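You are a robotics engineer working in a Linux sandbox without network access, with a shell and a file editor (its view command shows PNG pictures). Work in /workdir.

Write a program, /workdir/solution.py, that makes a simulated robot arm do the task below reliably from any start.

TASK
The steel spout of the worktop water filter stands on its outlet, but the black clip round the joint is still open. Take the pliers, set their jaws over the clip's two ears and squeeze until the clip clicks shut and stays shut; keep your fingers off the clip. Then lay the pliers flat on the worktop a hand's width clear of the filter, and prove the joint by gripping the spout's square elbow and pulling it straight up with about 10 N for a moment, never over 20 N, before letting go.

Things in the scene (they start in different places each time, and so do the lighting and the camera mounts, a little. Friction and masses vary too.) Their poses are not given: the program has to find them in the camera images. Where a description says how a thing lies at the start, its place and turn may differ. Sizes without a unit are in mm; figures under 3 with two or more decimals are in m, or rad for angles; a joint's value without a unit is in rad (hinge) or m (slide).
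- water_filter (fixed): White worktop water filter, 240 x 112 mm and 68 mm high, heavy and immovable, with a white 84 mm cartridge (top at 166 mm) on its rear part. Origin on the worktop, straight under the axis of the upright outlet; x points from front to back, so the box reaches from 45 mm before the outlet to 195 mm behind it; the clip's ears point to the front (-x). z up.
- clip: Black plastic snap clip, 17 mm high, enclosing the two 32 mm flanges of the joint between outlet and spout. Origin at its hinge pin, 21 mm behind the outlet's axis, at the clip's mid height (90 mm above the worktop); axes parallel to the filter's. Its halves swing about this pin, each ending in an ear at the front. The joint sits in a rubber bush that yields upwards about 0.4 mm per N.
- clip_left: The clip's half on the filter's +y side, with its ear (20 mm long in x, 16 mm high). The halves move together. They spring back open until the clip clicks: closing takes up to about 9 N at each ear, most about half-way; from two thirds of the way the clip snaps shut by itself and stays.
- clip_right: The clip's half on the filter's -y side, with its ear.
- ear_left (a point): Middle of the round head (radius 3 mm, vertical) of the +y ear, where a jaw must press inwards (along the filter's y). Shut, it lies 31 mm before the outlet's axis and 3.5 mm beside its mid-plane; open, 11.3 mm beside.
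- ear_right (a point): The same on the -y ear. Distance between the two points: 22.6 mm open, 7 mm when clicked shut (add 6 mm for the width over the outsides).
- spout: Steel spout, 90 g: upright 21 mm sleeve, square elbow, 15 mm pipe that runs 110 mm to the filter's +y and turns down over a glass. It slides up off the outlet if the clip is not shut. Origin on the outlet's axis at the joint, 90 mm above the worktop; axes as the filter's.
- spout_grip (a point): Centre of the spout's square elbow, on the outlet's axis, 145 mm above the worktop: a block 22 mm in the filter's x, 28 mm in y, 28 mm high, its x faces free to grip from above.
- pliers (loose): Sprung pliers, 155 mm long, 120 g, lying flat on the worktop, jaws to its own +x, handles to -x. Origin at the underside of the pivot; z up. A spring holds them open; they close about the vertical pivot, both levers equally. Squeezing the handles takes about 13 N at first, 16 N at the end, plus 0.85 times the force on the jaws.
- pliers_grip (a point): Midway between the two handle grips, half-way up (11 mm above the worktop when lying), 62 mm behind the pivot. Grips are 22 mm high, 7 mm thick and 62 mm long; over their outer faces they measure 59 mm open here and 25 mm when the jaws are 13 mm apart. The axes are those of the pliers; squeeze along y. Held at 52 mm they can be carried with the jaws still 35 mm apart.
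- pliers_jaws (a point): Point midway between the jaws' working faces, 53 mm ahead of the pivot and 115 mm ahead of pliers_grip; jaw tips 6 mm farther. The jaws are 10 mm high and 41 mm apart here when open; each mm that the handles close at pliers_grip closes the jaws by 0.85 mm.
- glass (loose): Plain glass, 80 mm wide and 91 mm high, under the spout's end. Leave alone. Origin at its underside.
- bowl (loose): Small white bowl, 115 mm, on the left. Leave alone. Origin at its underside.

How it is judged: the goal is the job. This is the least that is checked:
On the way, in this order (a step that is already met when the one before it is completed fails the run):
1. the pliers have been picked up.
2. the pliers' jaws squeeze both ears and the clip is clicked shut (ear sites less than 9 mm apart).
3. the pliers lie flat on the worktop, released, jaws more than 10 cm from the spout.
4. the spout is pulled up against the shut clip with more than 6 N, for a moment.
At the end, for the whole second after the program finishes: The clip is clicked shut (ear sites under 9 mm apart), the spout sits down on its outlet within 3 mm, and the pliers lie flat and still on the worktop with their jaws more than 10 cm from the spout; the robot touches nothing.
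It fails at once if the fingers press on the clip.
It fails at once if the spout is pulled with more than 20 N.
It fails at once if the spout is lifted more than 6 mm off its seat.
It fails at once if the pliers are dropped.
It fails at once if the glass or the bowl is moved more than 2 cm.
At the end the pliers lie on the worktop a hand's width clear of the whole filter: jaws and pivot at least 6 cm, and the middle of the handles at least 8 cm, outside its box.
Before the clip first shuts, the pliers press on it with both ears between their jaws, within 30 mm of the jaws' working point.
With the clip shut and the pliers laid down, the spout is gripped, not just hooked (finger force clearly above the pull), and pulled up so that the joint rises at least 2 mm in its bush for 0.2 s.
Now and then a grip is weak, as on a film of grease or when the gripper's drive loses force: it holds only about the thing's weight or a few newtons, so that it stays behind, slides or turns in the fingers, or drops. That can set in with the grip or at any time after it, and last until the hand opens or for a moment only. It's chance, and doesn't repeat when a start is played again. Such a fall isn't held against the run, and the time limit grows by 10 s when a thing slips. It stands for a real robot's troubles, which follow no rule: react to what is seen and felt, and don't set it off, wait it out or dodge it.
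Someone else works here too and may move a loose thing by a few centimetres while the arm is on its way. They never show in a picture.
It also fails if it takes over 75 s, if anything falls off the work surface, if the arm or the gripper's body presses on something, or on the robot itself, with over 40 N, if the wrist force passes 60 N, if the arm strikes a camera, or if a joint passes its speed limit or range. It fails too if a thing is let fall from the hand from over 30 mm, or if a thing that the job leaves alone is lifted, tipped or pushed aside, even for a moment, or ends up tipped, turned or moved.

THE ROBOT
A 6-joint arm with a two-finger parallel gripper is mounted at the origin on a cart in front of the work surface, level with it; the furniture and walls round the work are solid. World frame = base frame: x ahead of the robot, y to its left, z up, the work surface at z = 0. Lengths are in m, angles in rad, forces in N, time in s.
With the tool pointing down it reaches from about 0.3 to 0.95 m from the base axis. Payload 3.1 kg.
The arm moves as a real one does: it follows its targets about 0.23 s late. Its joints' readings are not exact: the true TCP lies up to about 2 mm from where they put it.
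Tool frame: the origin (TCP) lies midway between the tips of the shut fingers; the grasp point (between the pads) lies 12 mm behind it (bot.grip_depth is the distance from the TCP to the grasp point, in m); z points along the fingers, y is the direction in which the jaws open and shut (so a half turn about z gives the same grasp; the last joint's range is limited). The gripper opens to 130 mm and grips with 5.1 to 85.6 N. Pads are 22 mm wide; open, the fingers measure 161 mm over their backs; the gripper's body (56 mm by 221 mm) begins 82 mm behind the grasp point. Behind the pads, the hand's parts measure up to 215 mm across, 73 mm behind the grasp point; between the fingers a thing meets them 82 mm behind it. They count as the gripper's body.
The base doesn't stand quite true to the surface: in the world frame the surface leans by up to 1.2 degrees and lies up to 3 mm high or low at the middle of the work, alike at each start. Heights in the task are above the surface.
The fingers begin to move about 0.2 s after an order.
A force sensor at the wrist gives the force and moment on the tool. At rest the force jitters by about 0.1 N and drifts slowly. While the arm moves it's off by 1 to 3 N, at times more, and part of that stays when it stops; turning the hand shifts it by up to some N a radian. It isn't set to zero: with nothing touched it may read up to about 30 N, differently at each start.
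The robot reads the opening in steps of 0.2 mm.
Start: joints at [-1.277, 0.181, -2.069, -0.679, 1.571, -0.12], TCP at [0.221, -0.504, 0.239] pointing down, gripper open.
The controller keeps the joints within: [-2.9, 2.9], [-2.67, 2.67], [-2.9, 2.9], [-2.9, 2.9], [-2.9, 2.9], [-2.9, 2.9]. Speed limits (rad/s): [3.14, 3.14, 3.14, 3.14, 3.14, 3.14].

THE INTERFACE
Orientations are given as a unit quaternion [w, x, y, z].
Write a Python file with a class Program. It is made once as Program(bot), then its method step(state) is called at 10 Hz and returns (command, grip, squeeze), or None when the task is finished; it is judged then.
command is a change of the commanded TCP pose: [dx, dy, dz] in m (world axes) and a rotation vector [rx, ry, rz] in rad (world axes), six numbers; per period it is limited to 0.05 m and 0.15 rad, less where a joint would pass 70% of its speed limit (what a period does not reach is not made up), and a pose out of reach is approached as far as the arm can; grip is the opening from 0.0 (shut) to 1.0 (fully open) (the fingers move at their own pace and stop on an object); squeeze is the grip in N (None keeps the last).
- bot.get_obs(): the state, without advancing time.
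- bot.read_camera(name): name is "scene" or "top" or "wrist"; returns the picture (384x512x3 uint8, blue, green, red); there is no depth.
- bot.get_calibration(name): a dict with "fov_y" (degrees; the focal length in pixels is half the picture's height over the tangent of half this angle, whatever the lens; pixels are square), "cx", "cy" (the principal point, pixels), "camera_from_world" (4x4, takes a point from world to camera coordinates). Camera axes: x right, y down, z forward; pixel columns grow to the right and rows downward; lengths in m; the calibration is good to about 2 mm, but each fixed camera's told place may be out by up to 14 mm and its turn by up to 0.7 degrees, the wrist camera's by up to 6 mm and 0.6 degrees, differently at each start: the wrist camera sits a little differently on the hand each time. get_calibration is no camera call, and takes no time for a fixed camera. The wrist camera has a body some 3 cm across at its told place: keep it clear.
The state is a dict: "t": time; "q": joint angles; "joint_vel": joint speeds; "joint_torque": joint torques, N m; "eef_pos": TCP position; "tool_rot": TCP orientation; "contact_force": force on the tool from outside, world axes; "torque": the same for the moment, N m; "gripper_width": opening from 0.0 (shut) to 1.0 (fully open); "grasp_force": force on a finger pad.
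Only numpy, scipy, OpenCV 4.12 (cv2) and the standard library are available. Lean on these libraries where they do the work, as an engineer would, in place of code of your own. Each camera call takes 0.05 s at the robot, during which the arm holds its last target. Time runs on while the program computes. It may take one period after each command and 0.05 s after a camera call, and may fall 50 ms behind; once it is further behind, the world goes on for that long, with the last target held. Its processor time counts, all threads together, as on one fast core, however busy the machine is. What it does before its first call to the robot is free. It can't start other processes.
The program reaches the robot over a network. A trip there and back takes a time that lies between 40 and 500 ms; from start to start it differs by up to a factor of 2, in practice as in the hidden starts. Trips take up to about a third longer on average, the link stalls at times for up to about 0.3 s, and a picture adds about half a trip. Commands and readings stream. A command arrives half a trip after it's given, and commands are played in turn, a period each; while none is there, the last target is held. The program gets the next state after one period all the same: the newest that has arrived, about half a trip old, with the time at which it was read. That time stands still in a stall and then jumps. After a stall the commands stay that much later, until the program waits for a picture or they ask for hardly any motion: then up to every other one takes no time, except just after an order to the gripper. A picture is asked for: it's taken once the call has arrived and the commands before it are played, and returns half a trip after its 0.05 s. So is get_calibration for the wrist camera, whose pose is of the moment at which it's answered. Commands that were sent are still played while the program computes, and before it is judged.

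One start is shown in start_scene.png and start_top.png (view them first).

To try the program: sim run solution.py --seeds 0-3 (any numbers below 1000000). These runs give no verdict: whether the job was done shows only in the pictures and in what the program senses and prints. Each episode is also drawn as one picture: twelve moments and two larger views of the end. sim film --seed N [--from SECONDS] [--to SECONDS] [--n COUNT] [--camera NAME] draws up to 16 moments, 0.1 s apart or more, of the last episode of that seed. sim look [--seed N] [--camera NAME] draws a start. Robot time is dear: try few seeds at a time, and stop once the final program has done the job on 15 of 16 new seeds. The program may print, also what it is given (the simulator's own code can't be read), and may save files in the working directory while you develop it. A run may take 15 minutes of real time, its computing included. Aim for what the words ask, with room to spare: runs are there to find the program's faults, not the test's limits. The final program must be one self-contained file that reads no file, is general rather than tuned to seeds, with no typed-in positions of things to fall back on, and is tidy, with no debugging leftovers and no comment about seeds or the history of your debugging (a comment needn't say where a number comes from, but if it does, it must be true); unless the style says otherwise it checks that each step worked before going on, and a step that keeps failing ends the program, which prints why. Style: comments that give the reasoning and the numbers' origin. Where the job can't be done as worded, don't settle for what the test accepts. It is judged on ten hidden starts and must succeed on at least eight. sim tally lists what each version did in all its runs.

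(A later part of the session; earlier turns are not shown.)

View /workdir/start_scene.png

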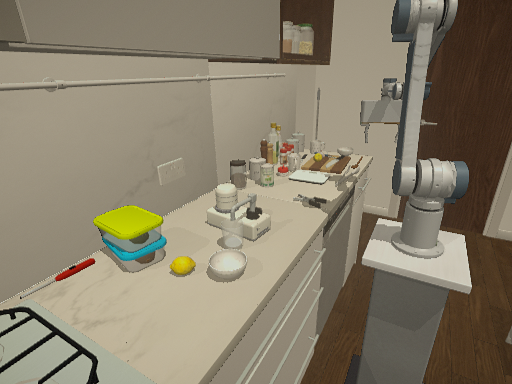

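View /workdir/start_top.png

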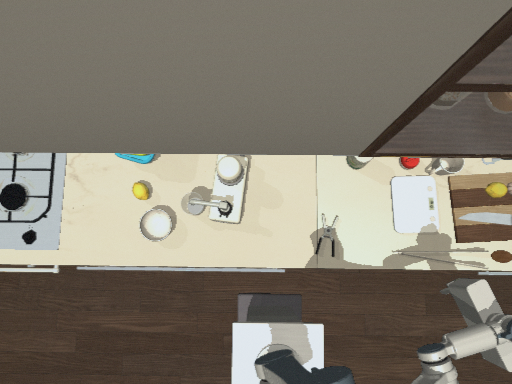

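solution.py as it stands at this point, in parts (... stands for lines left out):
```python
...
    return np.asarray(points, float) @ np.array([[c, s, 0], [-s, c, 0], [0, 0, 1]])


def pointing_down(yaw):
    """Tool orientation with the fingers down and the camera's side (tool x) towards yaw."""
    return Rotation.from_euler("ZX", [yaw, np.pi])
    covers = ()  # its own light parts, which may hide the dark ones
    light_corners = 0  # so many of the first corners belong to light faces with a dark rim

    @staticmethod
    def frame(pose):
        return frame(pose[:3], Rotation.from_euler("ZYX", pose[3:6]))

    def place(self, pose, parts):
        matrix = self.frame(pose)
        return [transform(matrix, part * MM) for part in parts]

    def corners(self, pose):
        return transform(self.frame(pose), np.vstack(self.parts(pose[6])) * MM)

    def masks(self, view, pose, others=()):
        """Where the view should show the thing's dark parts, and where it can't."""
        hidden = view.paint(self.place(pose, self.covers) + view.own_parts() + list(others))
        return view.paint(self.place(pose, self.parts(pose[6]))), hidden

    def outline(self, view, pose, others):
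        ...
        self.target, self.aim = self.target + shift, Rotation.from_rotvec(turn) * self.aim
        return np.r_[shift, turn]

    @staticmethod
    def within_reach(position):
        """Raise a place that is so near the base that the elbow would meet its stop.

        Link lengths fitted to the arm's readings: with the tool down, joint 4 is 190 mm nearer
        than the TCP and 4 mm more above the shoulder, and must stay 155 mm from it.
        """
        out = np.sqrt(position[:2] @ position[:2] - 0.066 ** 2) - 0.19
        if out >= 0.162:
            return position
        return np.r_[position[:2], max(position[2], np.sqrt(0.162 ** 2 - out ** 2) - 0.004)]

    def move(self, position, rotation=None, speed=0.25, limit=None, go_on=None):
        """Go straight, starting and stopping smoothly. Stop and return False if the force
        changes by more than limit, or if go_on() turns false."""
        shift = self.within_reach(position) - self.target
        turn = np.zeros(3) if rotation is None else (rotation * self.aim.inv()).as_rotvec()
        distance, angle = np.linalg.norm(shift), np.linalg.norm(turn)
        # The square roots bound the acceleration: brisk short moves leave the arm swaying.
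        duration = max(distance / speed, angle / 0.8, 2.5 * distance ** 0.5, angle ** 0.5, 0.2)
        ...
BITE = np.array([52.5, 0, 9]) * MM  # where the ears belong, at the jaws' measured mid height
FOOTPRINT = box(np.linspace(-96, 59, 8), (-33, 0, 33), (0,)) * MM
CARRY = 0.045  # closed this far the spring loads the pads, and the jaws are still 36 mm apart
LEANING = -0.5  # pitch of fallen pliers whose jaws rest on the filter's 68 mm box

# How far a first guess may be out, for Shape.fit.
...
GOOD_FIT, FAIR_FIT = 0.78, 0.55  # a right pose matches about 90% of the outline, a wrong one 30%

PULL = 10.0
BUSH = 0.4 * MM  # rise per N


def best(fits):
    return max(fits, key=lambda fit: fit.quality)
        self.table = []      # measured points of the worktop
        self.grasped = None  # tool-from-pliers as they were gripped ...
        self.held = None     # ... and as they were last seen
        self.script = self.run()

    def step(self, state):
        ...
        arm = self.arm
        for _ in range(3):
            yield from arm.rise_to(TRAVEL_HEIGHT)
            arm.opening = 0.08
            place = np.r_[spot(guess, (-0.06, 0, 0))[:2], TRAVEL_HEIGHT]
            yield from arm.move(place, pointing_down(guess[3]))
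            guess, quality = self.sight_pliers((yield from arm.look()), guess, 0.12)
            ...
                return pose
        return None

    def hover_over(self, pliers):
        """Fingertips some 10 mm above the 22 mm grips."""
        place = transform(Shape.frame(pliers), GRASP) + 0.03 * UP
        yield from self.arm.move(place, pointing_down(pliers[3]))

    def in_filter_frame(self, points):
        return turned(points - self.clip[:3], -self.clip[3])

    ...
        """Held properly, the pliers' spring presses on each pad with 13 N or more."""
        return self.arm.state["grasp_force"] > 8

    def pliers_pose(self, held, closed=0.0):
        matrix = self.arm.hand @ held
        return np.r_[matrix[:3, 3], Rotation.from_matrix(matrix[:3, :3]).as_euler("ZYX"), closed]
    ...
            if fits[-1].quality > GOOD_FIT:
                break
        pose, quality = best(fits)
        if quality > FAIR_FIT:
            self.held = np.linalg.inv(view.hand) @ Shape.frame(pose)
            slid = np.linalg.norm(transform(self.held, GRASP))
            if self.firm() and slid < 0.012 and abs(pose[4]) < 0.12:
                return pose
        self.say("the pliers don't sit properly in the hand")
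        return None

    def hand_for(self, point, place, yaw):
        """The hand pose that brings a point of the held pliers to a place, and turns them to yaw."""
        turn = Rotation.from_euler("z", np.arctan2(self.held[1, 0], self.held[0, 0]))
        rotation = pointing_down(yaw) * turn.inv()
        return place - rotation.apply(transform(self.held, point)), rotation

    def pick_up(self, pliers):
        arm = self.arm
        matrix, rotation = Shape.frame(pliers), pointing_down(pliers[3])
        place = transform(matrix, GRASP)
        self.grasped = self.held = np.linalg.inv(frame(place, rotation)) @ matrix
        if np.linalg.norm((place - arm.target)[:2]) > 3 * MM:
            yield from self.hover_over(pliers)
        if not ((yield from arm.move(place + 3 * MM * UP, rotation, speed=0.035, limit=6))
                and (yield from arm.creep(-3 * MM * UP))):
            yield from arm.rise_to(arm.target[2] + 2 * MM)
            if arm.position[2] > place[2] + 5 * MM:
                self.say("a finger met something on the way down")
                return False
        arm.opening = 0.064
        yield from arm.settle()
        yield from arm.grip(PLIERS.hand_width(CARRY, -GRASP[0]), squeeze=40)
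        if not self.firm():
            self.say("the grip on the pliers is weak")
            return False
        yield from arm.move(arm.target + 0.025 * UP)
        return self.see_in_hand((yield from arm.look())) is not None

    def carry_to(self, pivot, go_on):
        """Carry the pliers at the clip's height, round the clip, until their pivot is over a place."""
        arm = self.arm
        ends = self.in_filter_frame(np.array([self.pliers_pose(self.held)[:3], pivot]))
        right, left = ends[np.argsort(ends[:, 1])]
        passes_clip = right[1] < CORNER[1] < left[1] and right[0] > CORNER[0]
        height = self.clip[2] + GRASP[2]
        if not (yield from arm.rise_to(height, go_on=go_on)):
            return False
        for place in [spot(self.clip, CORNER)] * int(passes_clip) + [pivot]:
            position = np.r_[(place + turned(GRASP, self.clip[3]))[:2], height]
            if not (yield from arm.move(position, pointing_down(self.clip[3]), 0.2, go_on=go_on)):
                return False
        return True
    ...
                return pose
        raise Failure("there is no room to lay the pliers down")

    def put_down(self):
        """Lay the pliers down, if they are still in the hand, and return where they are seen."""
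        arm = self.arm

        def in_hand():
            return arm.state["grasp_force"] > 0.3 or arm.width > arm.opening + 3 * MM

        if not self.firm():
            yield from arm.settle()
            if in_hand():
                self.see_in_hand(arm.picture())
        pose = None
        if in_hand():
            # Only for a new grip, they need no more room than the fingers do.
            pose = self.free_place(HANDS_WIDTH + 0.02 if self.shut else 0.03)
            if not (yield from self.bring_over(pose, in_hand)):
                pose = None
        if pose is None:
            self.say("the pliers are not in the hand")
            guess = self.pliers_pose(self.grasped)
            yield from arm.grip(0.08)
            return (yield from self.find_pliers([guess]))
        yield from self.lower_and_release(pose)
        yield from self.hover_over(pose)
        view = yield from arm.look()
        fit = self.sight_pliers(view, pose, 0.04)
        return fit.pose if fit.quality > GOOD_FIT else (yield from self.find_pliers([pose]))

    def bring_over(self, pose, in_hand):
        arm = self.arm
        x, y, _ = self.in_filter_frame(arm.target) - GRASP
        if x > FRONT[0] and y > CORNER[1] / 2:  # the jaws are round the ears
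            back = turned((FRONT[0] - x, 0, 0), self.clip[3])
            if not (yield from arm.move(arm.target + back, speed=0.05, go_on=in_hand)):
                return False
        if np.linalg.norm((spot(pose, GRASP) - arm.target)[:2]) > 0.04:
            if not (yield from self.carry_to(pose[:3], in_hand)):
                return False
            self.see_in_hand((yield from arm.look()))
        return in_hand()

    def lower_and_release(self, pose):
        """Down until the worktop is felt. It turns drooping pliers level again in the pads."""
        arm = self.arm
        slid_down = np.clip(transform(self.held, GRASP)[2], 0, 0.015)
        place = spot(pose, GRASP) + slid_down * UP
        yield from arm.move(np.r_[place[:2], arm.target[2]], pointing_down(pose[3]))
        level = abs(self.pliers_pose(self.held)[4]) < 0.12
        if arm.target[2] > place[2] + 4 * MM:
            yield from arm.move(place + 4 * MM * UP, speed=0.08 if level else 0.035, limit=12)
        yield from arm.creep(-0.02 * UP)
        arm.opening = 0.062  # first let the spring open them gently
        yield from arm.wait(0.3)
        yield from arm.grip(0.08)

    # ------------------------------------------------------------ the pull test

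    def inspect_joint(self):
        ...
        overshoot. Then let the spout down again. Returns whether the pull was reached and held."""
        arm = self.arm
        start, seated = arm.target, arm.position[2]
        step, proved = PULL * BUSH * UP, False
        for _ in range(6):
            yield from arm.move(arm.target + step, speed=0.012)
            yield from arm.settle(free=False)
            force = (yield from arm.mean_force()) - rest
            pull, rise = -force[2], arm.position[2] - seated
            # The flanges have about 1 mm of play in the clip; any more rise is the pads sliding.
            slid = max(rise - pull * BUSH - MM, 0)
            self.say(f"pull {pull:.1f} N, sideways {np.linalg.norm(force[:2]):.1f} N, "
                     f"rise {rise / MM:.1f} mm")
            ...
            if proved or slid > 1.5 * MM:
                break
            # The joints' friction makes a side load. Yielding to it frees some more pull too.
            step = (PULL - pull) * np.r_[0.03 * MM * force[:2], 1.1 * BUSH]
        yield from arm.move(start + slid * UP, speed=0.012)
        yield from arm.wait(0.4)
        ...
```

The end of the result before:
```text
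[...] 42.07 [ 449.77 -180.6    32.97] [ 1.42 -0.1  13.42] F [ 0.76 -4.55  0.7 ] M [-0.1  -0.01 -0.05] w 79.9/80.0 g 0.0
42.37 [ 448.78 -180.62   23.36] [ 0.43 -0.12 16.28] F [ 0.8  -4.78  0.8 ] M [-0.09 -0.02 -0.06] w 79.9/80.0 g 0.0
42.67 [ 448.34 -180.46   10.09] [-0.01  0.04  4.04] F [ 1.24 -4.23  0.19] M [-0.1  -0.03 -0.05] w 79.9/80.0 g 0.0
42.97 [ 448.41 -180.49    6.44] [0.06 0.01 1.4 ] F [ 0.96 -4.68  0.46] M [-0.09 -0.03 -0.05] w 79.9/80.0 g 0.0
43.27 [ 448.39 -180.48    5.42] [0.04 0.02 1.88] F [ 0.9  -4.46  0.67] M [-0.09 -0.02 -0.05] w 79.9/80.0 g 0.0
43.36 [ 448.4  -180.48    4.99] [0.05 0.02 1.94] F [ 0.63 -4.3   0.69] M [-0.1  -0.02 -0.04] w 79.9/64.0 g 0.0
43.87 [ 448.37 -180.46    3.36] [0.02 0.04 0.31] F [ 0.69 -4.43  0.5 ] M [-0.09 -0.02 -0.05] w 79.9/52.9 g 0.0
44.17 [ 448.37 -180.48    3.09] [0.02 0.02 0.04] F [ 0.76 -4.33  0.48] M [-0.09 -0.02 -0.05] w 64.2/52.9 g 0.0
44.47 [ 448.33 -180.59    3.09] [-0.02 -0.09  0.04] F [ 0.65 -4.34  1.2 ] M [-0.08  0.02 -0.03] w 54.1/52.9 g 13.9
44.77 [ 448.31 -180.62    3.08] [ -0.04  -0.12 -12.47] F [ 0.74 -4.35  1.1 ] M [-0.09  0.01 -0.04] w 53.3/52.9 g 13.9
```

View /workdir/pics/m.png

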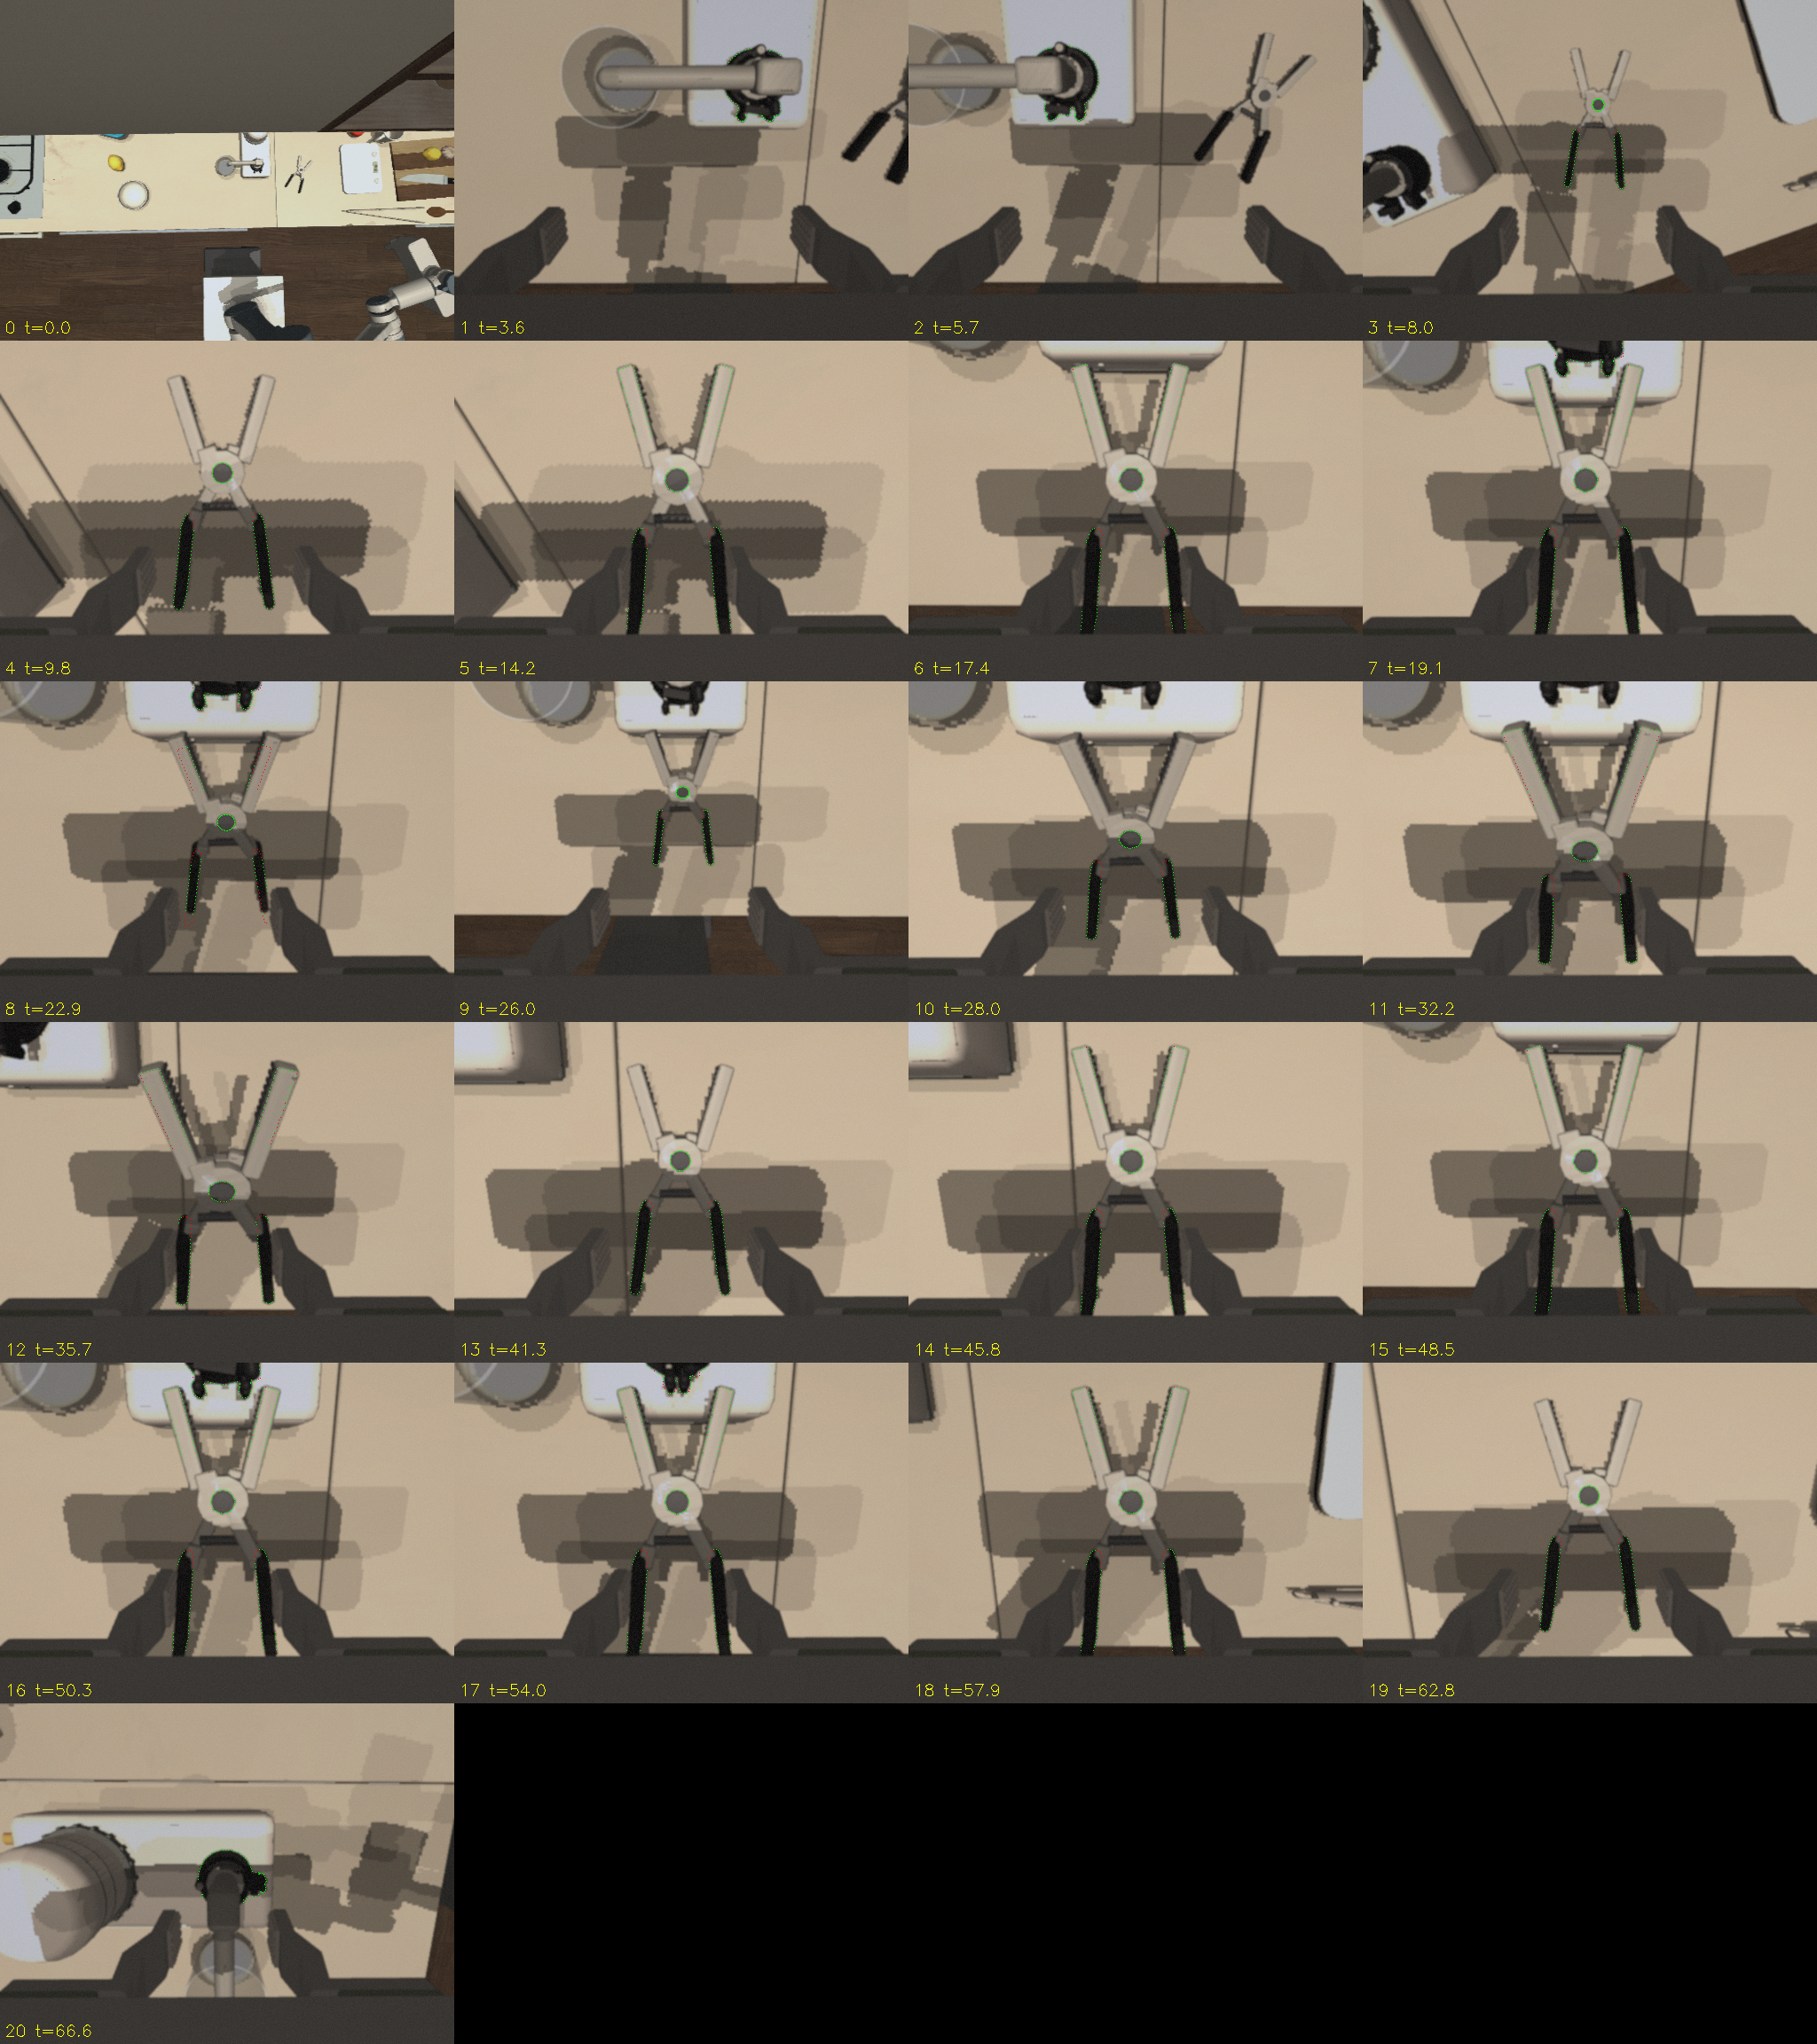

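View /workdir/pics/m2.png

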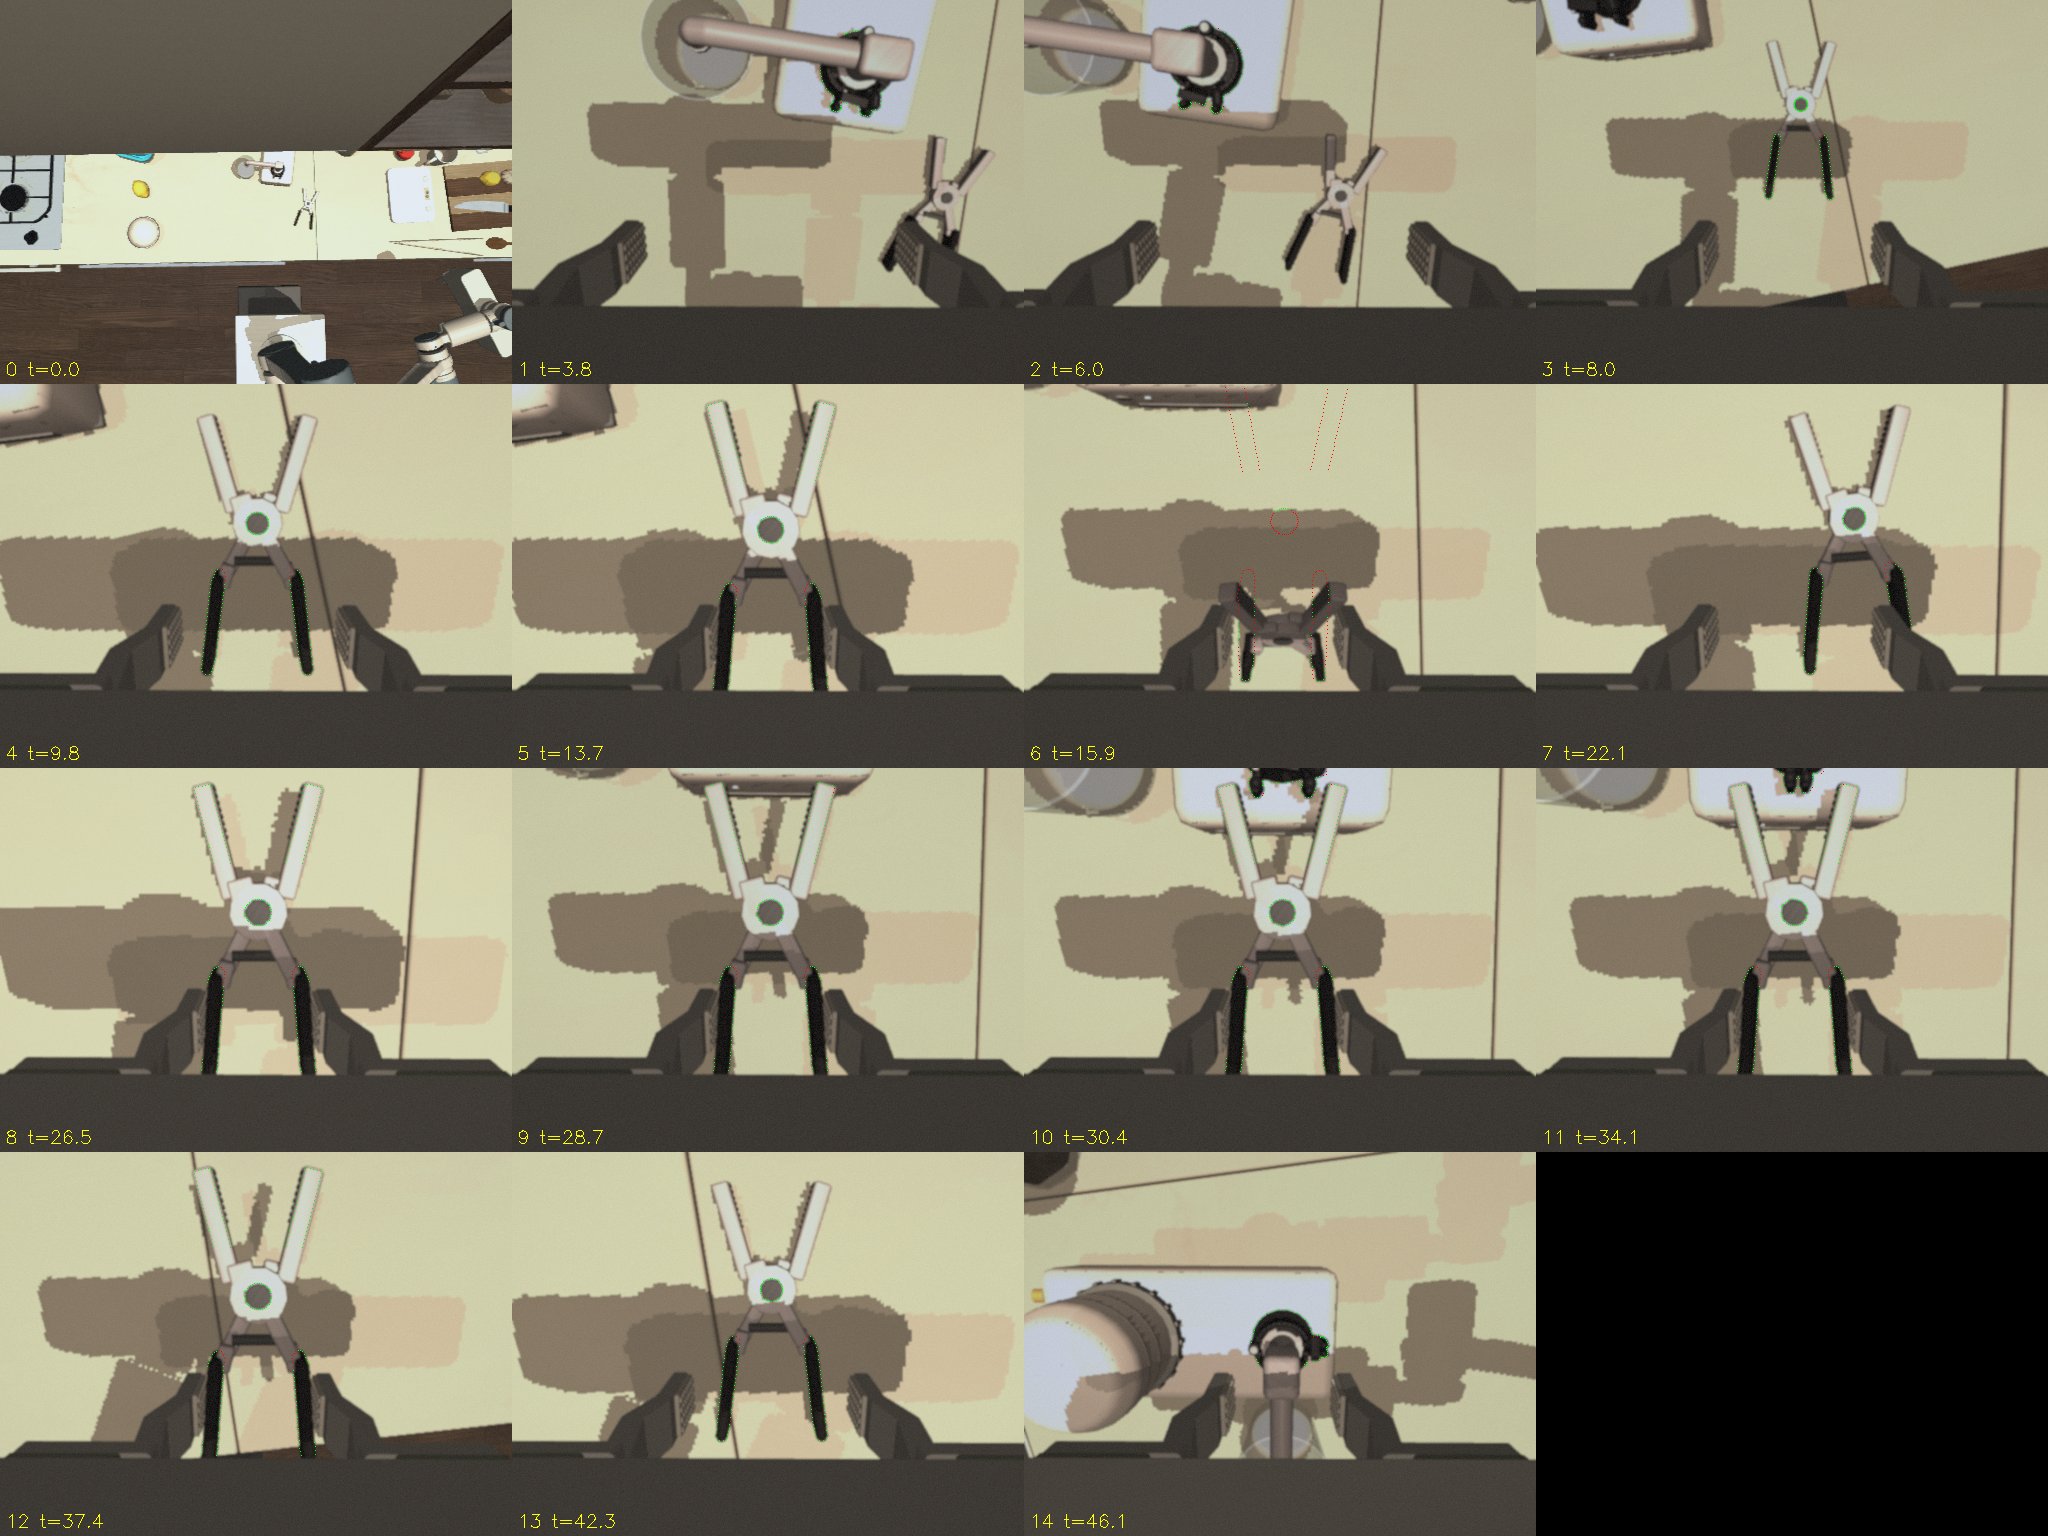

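```bash
cd /workdir; python3 - <<'E'
exec(open('dev/ed.py').read())
span("def pointing_down(","def box(",'''def pointing_down(yaw, pitch=0.0):
    """Tool orientation with the fingers down and the camera's side (tool x) towards yaw.
    A positive pitch lowers that side."""
    return Rotation.from_euler("ZYX", [yaw, pitch, np.pi])


''')
span("    @staticmethod\n    def within_reach","    def move(self",'''    @staticmethod
    def reaches(position, rotation):
        """Whether a pose is far enough from the base for the elbow not to meet its stop.

        The link lengths were fitted to the arm's readings. At the stop, joint 4 is 155 mm
        from the shoulder.
        """
        fingers = rotation.apply(UP)
        wrist = position - 0.2446 * fingers
        radius = np.linalg.norm(wrist[:2])
        lean = np.arctan2(fingers[:2] @ wrist[:2] / radius, -fingers[2])
        return np.hypot(np.sqrt(radius ** 2 - 0.066 ** 2) - 0.19 * np.cos(lean),
                        wrist[2] - 0.19 * np.sin(lean) - 0.2408) > 0.164

''')
rep("""        shift = self.within_reach(position) - self.target
        turn = np.zeros(3) if rotation is None else (rotation * self.aim.inv()).as_rotvec()
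""","""        rotation = self.aim if rotation is None else rotation
        while not self.reaches(position, rotation):
            position = position + 2 * MM * UP
        shift, turn = position - self.target, (rotation * self.aim.inv()).as_rotvec()
""")
rep("        self.script = self.run()","        self.tilt = 0.0      # the hand's pitch that keeps them level\n        self.script = self.run()")
span("    def hover_over(","    def in_filter_frame(",'''    def grasp_pose(self, pliers):
        """The hand pose for gripping. The hand is upright, except that it leans a little with
        leaning pliers, and the other way as far as it must to reach pliers near the base."""
        for pitch in np.arange(np.clip(pliers[4], -0.2, 0), 0.5, 0.025):
            place = transform(Shape.frame(pliers), GRASP) + 11 * MM * max(pitch, 0) * UP  # pad's corner
            if Arm.reaches(place, pointing_down(pliers[3], pitch)):
                break
        return place, pointing_down(pliers[3], pitch), pitch

    def hover_over(self, pliers):
        """Fingertips some 10 mm above the 22 mm grips."""
        place, rotation, _ = self.grasp_pose(pliers)
        yield from self.arm.move(place + 0.03 * UP, rotation)

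''')
rep("""        turn = Rotation.from_euler("z", np.arctan2(self.held[1, 0], self.held[0, 0]))
        rotation = pointing_down(yaw) * turn.inv()
""","""        ahead = pointing_down(0, self.tilt).apply(self.held[:3, 0])
        rotation = pointing_down(yaw - np.arctan2(ahead[1], ahead[0]), self.tilt)
""")
span("    def pick_up(","    def carry_to(",'''    def pick_up(self, pliers):
        """From hovering over the pliers: grip and lift them. Returns whether they are fit to use."""
        arm = self.arm
        place, rotation, pitch = self.grasp_pose(pliers)
        self.grasped = self.held = np.linalg.inv(frame(place, rotation)) @ Shape.frame(pliers)
        self.tilt = np.clip(pitch - pliers[4], 0, 0.3)  # any more, and the elbow hides the ears
        if np.linalg.norm((place - arm.target)[:2]) > 3 * MM:
            yield from self.hover_over(pliers)
        if not ((yield from arm.move(place + 3 * MM * UP, rotation, speed=0.035, limit=6))
                and (yield from arm.creep(-3 * MM * UP))):
            yield from arm.rise_to(arm.target[2] + 2 * MM)
            if arm.position[2] > place[2] + 5 * MM:
                self.say("a finger met something on the way down")
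                return False
        arm.opening = 0.064
        yield from arm.settle()
        yield from arm.grip(PLIERS.hand_width(CARRY, -GRASP[0]), squeeze=40)
        if not self.firm():
            self.say("the grip on the pliers is weak")
            yield from arm.grip(OPEN)
            return False
        yield from arm.move(arm.target + 0.025 * UP)
        return self.see_in_hand((yield from arm.look())) is not None

''')
rep("            if not (yield from arm.move(position, pointing_down(self.clip[3]), 0.2, go_on=go_on)):","            if not (yield from arm.move(position, level, speed=0.2, go_on=go_on)):")
rep("        height = self.clip[2] + GRASP[2]\n","        height, level = self.clip[2] + GRASP[2], pointing_down(self.clip[3], self.tilt)\n")
rep("        self.tilt = 0.0  ","        self.in_sight = False  # whether the last look found them in the hand\n        self.tilt = 0.0  ")
span("        if quality > FAIR_FIT:\n            self.held","        self.say(\"the pliers don't sit",'''        held = np.linalg.inv(view.hand) @ Shape.frame(pose)
        slid = np.linalg.norm(transform(held, GRASP))
        self.in_sight = quality > FAIR_FIT and slid < 0.045
        if self.in_sight:
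            self.held = held
            if self.firm() and slid < 0.012 and abs(pose[4]) < 0.12:
                return pose
''')
span("    def put_down(","    # ------------------------------------------------------------ the pull test",'''    def put_down(self):
        """Lay the pliers down, if they are still in the hand, and return where they are seen."""
        arm = self.arm
        if self.holding() and not self.firm():
            self.see_in_hand((yield from arm.look()))
        # Only for a new grip, they need no more room than the fingers do.
        pose = self.free_place(HANDS_WIDTH + 0.02 if self.shut else 0.03)
        if (self.firm() or self.holding() and self.in_sight) and (yield from self.bring_over(pose)):
            yield from self.lower_and_release(pose)
        else:
            self.say("the pliers are not in the hand")
            pose = self.pliers_pose(self.grasped)
            pose[2], pose[4:] = self.table_height(pose), 0
            yield from arm.grip(OPEN)
        if arm.target[2] < pose[2] + 0.035:
            yield from self.hover_over(pose)
            fit = self.sight_pliers((yield from arm.look()), pose, 0.04)
            if fit.quality > GOOD_FIT and self.lie_flat(fit.pose):
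                return fit.pose
        return (yield from self.find_pliers([pose]))

    def bring_over(self, pose):
        """Take the pliers to above a place. Returns whether they are still in the hand."""
        arm = self.arm
        x, y, _ = self.in_filter_frame(arm.target) - GRASP
        if x > FRONT[0] and y > CORNER[1] / 2:  # the jaws are round the ears
            back = turned((FRONT[0] - x, 0, 0), self.clip[3])
            if not (yield from arm.move(arm.target + back, speed=0.05, go_on=self.holding)):
                return False
        if np.linalg.norm((spot(pose, GRASP) - arm.target)[:2]) > 0.04:
            if not (yield from self.carry_to(pose[:3], self.holding)):
                return False
            self.see_in_hand((yield from arm.look()))
        return self.holding()

    def lower_and_release(self, pose):
        """Down until the worktop is felt. It turns drooping pliers level again in the pads."""
        arm = self.arm
        slid_down = np.clip(transform(self.held, GRASP)[2], 0, 0.015)
        place = spot(pose, GRASP) + slid_down * UP
        yield from arm.move(np.r_[place[:2], arm.target[2]], pointing_down(pose[3], self.tilt))
        level = self.in_sight and abs(self.pliers_pose(self.held)[4]) < 0.12
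        if arm.target[2] > place[2] + 4 * MM:
            yield from arm.move(place + 4 * MM * UP, speed=0.08 if level else 0.03, limit=9)
        yield from arm.creep(-0.02 * UP)
        if not (level and self.firm()):  # the fingertips may be on the worktop: don't scrape it
            yield from arm.rise_to(arm.target[2] + 2 * MM)
        arm.opening = 0.062  # first let the spring open them gently
        yield from arm.wait(0.3)
        yield from arm.grip(OPEN)

''')
rep("    def pliers_pose(",'''    def holding(self):
        """Something is between the pads, if only weakly held."""
        return self.arm.state["grasp_force"] > 1.5 or self.arm.width > self.arm.opening + 2 * MM

    def pliers_pose(''')
rep("arm.opening = 0.08\n","arm.opening = OPEN\n")
rep("LEANING = -0.5","OPEN = 0.08  # the gripper's opening, 10 mm clear of each grip\nLEANING = -0.5")
rep("step, proved = PULL * BUSH * UP, False","step, proved = (PULL * BUSH + PLAY) * UP, False")
rep("""            # The flanges have about 1 mm of play in the clip; any more rise is the pads sliding.
            slid = max(rise - pull * BUSH - MM, 0)""","""            slid = max(rise - pull * BUSH - PLAY, 0)""")
rep("BUSH = 0.4 * MM  # rise per N\n","BUSH = 0.4 * MM  # rise per N\nPLAY = 0.9 * MM  # measured: the hand rises this much more than the bush accounts for\n")
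rep("1.1 * BUSH]","1.2 * BUSH]")
save()
E
dev/inj 12 "[('bring_over',2,64,.7),('pull',0.5,24,99)]"; dev/inj 7 "[('squeeze',0.1,64,.7)]"; dev/inj 23 "[('pick_up',2,'weak',99),('squeeze',1.0,'weak',.4)]"
```

```text
seed 12: ran (63.16 s, 1.02 s of it while the program computed)
  peaks (forces smoothed over 0.04 s; joint_speed as a share of its limit): {'wrist_N': 16.88, 'joint_speed': 0.5}
  printed:
      6.1 s  clip at [ 0.5084  0.0508  0.0912 -0.1984], outline 95% found, fingers' 91%
     10.6 s  pliers at [ 0.6404 -0.1732 -0.0019  0.3374  0.    ], outline 96% found
     20.1 s  jaws over the ears, off by [-0.5  0.4 -1.6] mm
     23.9 s  the clip looks shut, outline 89% found
    INJECT ['bring_over', 2, 64, 0.7, 25.7583, 1] 25.8083
     27.9 s  the pliers don't sit properly in the hand
     27.9 s  the pliers are not in the hand
     32.6 s  pliers at [ 0.4031 -0.0384  0.0019 -0.2628  0.    ], outline 96% found
     44.5 s  the pliers lie flat, 128 mm from the filter
     48.3 s  the clip looks shut, outline 99% found
    INJECT ['pull', 0.5, 24, 99, 51.5, 1] 51.6
     52.5 s  pull 0.3 N, sideways 0.2 N, rise 5.0 mm
     53.8 s  the grip on the elbow didn't hold
     57.5 s  pull 7.4 N, sideways 7.1 N, rise 4.0 mm
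     58.8 s  pull 9.4 N, sideways 7.2 N, rise 4.7 mm
     61.8 s  done
    saved 0722 [  79.6576    2.316  -174.9233] [  82.7093    3.6989 -178.4759] q3min -2.86
seed 12 drawn, picture: /workdir/pics/film_15_12.png
1 run
seed 7: stopped at 75.00 s: out of time (75.0 s, 1.42 s of it while the program computed)
  peaks (forces smoothed over 0.04 s; joint_speed as a share of its limit): {'wrist_N': 12.8, 'joint_speed': 0.6}
  printed:
      5.8 s  clip at [ 0.5871 -0.0595  0.0896  0.0008], outline 99% found, fingers' 99%
     10.0 s  pliers at [ 0.5709 -0.2453 -0.002  -0.4517  0.    ], outline 97% found
     19.1 s  jaws over the ears, off by [-0.8  0.1 -2. ] mm
    INJECT ['squeeze', 0.1, 64, 0.7, 19.1083, 1] 19.3
     22.9 s  the pliers don't sit properly in the hand
     22.9 s  the clip looks open, outline 89% found
     22.9 s  the pliers are not in the hand
     27.7 s  pliers at [ 0.4946 -0.0477  0.0368 -0.0093 -0.4107], outline 94% found
     31.9 s  the pliers don't sit properly in the hand
     48.9 s  jaws over the ears, off by [-0.8 -0.  -2.1] mm
     52.6 s  the clip looks shut, outline 71% found
     61.3 s  the pliers lie flat, 122 mm from the filter
     65.0 s  the clip looks shut, outline 100% found
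     69.3 s  pull 5.9 N, sideways 9.3 N, rise 3.2 mm
     70.6 s  pull 8.3 N, sideways 8.1 N, rise 4.1 mm
     71.9 s  pull 9.2 N, sideways 7.7 N, rise 4.5 mm
    saved 0076 [  81.4664    4.2473 -177.6777] [  82.6957    3.7058 -178.4968] q3min -2.77
seed 7 drawn, picture: /workdir/pics/film_16_7.png
1 run
seed 23: ran (64.07 s, 1.07 s of it while the program computed)
  peaks (forces smoothed over 0.04 s; joint_speed as a share of its limit): {'wrist_N': 13.72, 'joint_speed': 0.46}; upsets: ['pliers was moved 27 mm at 1.6 s']
  printed:
      6.5 s  clip at [ 0.6934  0.092   0.0922 -0.2419], outline 97% found, fingers' 99%
     11.0 s  pliers at [ 0.5193 -0.2097 -0.0012  0.0791  0.    ], outline 95% found
    INJECT ['pick_up', 2, 'weak', 99, 12.8583, 1] 12.95
     20.1 s  jaws over the ears, off by [ 0.1 -0.1 -2.1] mm
    INJECT ['squeeze', 1.0, 'weak', 0.4, 20.9833, 1] 21.0583
     23.9 s  the pliers don't sit properly in the hand
     23.9 s  the clip looks open, outline 88% found
     23.9 s  the pliers are not in the hand
     28.4 s  pliers at [ 0.5921  0.1187  0.0039 -0.4159  0.    ], outline 96% found
     35.8 s  jaws over the ears, off by [ 0.1 -0.1 -2.1] mm
     39.6 s  the clip looks shut, outline 84% found
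     47.4 s  the pliers lie flat, 121 mm from the filter
     51.2 s  the clip looks shut, outline 96% found
     55.5 s  pull 5.0 N, sideways 8.9 N, rise 2.7 mm
     56.9 s  pull 7.3 N, sideways 7.2 N, rise 3.6 mm
     58.2 s  pull 8.6 N, sideways 6.8 N, rise 4.2 mm
     59.5 s  pull 9.5 N, sideways 6.5 N, rise 4.5 mm
     62.7 s  done
    saved 5090 [  82.568     1.5947 -174.5404] [  82.7086    3.6984 -178.4609] q3min -2.60
seed 23 drawn, picture: /workdir/pics/film_17_23.png
1 run
```

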